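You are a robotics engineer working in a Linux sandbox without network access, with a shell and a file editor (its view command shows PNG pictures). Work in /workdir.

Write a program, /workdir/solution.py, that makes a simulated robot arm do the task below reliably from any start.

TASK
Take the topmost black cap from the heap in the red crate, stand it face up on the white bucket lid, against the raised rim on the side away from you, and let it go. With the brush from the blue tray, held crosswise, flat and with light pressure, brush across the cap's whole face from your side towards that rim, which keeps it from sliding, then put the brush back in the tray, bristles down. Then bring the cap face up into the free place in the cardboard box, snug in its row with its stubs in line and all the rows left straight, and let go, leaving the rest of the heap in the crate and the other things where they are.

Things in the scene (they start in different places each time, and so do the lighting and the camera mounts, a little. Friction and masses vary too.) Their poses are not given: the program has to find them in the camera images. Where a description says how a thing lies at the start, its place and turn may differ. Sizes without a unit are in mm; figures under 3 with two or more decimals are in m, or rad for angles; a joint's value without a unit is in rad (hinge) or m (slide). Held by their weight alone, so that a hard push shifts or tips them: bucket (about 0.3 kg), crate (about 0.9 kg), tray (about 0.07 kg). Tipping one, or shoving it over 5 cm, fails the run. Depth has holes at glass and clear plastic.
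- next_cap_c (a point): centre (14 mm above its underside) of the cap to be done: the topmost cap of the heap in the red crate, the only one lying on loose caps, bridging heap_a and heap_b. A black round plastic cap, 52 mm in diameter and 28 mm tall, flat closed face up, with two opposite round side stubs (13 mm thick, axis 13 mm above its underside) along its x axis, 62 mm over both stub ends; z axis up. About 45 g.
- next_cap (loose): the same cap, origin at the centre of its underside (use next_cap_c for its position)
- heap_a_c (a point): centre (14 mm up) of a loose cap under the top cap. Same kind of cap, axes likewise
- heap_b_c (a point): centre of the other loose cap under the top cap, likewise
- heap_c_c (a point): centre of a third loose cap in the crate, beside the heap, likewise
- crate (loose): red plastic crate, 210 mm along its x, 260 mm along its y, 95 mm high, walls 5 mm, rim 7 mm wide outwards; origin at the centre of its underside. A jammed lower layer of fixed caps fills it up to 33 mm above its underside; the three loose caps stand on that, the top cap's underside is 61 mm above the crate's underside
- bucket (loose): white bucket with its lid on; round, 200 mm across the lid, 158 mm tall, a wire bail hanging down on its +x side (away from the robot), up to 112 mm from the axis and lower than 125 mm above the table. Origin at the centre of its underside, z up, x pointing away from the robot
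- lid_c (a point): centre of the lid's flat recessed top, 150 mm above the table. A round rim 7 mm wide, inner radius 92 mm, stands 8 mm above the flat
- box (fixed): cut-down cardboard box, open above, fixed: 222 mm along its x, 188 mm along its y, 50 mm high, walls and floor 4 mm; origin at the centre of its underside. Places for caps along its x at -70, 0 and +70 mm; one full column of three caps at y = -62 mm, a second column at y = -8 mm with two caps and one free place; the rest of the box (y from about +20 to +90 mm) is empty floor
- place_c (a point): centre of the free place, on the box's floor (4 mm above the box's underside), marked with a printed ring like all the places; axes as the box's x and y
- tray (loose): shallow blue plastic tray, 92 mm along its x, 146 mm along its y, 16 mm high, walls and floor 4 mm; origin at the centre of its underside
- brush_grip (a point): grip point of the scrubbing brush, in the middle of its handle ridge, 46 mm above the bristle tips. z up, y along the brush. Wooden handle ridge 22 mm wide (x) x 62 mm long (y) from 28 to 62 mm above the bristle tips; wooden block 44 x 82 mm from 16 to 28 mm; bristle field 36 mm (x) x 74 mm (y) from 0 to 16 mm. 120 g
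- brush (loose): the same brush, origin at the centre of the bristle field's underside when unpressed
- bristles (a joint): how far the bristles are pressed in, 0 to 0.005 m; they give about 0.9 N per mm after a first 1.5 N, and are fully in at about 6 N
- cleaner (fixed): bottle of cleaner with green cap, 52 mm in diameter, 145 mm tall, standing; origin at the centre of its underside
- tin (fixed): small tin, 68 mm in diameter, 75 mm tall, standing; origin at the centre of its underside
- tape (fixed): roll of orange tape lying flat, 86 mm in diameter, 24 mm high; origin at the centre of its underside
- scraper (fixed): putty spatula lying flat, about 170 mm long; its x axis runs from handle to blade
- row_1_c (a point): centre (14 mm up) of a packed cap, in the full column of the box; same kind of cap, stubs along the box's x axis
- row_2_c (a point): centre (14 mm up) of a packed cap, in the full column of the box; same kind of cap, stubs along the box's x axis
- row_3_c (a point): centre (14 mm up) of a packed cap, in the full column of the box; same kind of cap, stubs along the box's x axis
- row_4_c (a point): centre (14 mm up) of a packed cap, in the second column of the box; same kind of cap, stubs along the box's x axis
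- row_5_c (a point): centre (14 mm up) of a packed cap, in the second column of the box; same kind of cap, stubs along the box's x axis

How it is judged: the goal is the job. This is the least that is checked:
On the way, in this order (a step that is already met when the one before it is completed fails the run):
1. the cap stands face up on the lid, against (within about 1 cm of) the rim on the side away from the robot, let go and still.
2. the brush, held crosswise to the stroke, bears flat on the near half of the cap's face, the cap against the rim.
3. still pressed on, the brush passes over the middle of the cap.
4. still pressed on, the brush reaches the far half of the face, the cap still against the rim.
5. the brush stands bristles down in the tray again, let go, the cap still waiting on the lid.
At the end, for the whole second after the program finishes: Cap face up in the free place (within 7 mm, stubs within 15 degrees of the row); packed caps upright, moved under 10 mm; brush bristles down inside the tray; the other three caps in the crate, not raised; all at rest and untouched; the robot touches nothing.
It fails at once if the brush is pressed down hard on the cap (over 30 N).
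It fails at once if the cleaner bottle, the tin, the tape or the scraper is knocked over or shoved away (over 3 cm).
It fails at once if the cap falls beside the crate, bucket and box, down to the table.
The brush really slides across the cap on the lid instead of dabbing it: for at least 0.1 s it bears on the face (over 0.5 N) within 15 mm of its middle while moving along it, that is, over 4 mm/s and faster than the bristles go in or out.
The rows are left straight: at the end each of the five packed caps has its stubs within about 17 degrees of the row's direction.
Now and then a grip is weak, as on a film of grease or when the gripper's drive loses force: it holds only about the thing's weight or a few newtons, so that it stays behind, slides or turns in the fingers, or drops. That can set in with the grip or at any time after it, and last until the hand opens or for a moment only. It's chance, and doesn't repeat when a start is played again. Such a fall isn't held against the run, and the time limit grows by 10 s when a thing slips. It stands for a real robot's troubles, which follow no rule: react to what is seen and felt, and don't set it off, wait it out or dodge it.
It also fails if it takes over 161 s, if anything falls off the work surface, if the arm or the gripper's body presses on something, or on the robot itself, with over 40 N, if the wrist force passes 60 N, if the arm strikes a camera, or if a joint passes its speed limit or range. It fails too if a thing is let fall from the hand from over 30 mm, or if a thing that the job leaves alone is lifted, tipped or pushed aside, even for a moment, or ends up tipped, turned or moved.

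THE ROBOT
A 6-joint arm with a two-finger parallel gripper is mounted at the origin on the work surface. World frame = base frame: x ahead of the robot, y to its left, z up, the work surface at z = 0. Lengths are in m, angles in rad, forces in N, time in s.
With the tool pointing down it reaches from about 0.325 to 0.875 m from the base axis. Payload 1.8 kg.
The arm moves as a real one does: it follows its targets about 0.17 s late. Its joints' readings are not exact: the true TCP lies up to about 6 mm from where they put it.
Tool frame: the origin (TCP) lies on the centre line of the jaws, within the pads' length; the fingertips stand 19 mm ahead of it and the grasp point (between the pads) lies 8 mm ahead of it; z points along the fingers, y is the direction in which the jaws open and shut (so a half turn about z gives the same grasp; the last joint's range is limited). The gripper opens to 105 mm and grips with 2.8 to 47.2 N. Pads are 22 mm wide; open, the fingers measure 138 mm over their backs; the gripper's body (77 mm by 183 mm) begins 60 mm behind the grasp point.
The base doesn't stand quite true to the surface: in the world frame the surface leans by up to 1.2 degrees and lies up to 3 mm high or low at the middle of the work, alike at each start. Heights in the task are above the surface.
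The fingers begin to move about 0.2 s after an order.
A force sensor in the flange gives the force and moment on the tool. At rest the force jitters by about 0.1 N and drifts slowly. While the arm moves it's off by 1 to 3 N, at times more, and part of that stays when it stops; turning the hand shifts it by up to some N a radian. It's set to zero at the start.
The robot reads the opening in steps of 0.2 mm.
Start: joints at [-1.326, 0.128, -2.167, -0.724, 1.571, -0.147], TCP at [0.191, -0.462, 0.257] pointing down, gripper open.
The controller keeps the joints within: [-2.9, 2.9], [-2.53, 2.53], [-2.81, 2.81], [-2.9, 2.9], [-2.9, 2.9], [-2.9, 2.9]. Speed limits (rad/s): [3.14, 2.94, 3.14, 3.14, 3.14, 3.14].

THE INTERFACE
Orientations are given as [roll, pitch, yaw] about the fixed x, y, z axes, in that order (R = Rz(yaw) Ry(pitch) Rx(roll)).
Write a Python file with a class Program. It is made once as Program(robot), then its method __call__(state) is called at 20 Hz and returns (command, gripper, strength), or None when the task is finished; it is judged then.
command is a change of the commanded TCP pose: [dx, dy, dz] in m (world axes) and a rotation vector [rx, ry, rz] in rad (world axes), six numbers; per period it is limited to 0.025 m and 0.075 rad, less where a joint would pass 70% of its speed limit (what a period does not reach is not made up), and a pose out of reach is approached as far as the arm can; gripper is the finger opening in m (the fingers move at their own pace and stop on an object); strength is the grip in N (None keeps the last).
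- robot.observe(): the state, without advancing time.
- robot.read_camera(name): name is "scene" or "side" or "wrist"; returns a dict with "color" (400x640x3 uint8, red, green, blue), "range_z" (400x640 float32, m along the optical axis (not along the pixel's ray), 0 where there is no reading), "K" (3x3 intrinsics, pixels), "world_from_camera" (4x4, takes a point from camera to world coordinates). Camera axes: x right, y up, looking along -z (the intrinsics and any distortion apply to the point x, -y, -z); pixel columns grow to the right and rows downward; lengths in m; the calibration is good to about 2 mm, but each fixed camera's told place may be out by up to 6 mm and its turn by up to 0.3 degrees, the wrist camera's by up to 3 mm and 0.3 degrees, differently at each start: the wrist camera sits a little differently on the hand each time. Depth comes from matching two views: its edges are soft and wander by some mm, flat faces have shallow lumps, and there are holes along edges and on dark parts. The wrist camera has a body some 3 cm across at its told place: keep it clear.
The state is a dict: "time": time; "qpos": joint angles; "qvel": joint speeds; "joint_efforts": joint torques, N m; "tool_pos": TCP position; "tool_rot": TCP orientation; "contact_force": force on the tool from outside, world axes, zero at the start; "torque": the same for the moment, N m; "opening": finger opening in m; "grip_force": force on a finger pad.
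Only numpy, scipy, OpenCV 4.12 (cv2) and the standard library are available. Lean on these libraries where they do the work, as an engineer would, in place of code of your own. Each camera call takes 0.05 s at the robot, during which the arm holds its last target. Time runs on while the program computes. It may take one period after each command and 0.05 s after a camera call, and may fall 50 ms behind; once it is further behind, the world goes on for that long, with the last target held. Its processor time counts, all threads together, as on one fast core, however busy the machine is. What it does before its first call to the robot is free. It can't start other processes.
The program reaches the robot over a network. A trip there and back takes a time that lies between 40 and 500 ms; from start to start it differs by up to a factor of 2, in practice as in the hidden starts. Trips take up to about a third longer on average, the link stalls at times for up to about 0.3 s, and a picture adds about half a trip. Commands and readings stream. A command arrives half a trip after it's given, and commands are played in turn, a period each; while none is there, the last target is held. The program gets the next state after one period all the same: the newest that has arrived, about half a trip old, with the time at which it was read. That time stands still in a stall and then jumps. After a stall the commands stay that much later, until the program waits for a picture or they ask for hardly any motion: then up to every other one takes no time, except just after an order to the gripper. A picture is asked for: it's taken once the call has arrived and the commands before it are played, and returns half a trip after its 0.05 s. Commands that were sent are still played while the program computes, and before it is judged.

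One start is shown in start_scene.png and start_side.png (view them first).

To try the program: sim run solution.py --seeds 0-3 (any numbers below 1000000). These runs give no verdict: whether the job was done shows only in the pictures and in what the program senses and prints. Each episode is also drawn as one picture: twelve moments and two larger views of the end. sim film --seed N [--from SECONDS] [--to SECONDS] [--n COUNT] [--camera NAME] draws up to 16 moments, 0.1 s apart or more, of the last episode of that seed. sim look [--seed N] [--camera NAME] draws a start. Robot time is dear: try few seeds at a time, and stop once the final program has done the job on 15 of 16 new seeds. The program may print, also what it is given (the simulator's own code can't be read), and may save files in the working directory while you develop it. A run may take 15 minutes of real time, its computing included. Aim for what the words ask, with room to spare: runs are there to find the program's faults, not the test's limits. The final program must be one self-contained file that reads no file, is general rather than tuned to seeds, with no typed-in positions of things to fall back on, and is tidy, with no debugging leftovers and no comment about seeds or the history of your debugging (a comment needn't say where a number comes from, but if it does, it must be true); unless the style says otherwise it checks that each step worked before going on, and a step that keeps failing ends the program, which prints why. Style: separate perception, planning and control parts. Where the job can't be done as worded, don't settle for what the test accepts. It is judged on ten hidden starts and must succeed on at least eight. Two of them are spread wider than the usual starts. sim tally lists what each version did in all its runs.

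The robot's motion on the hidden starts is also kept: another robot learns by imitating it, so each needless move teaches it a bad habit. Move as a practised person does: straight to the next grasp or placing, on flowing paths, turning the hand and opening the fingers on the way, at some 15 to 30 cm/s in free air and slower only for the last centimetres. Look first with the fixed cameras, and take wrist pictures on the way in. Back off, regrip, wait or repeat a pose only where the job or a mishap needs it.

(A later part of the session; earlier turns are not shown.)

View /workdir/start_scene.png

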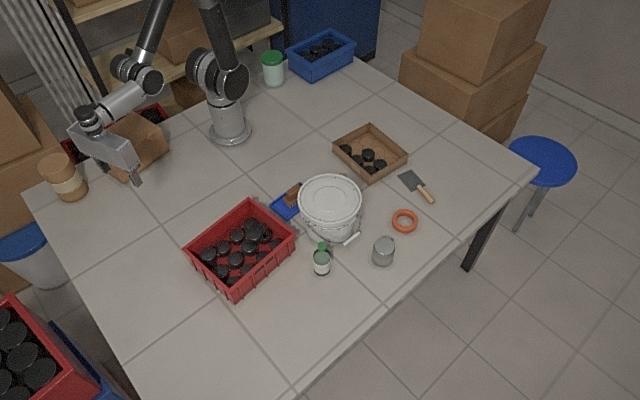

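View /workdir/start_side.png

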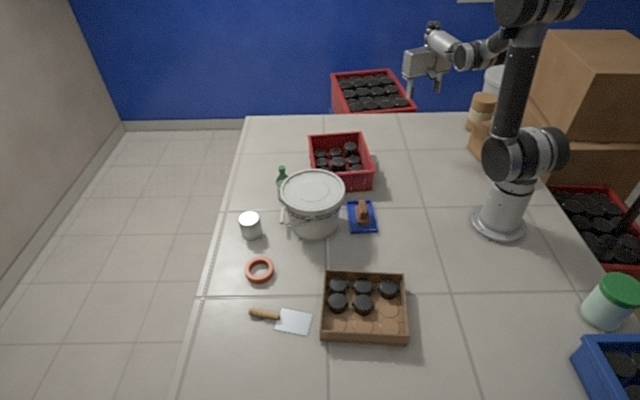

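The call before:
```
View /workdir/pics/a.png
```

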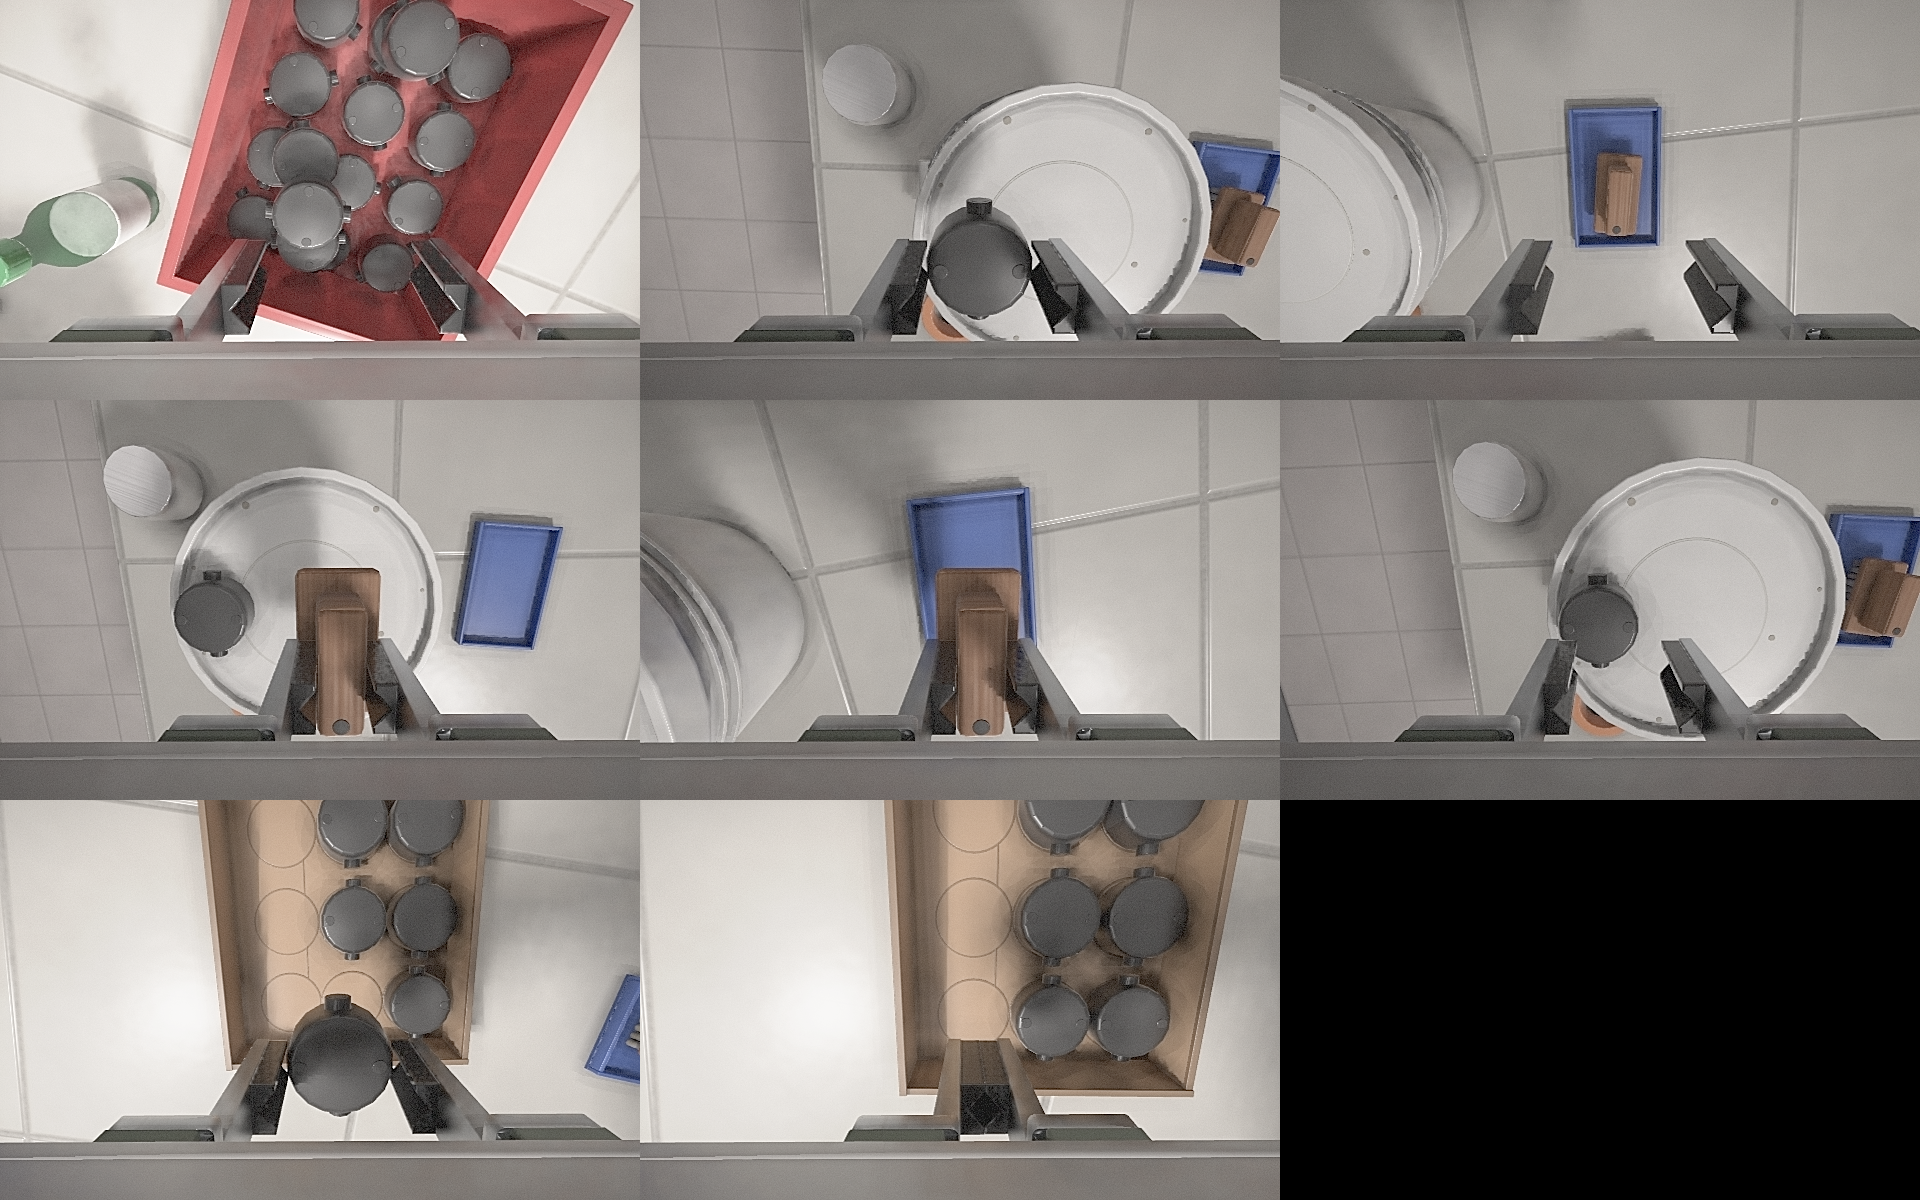

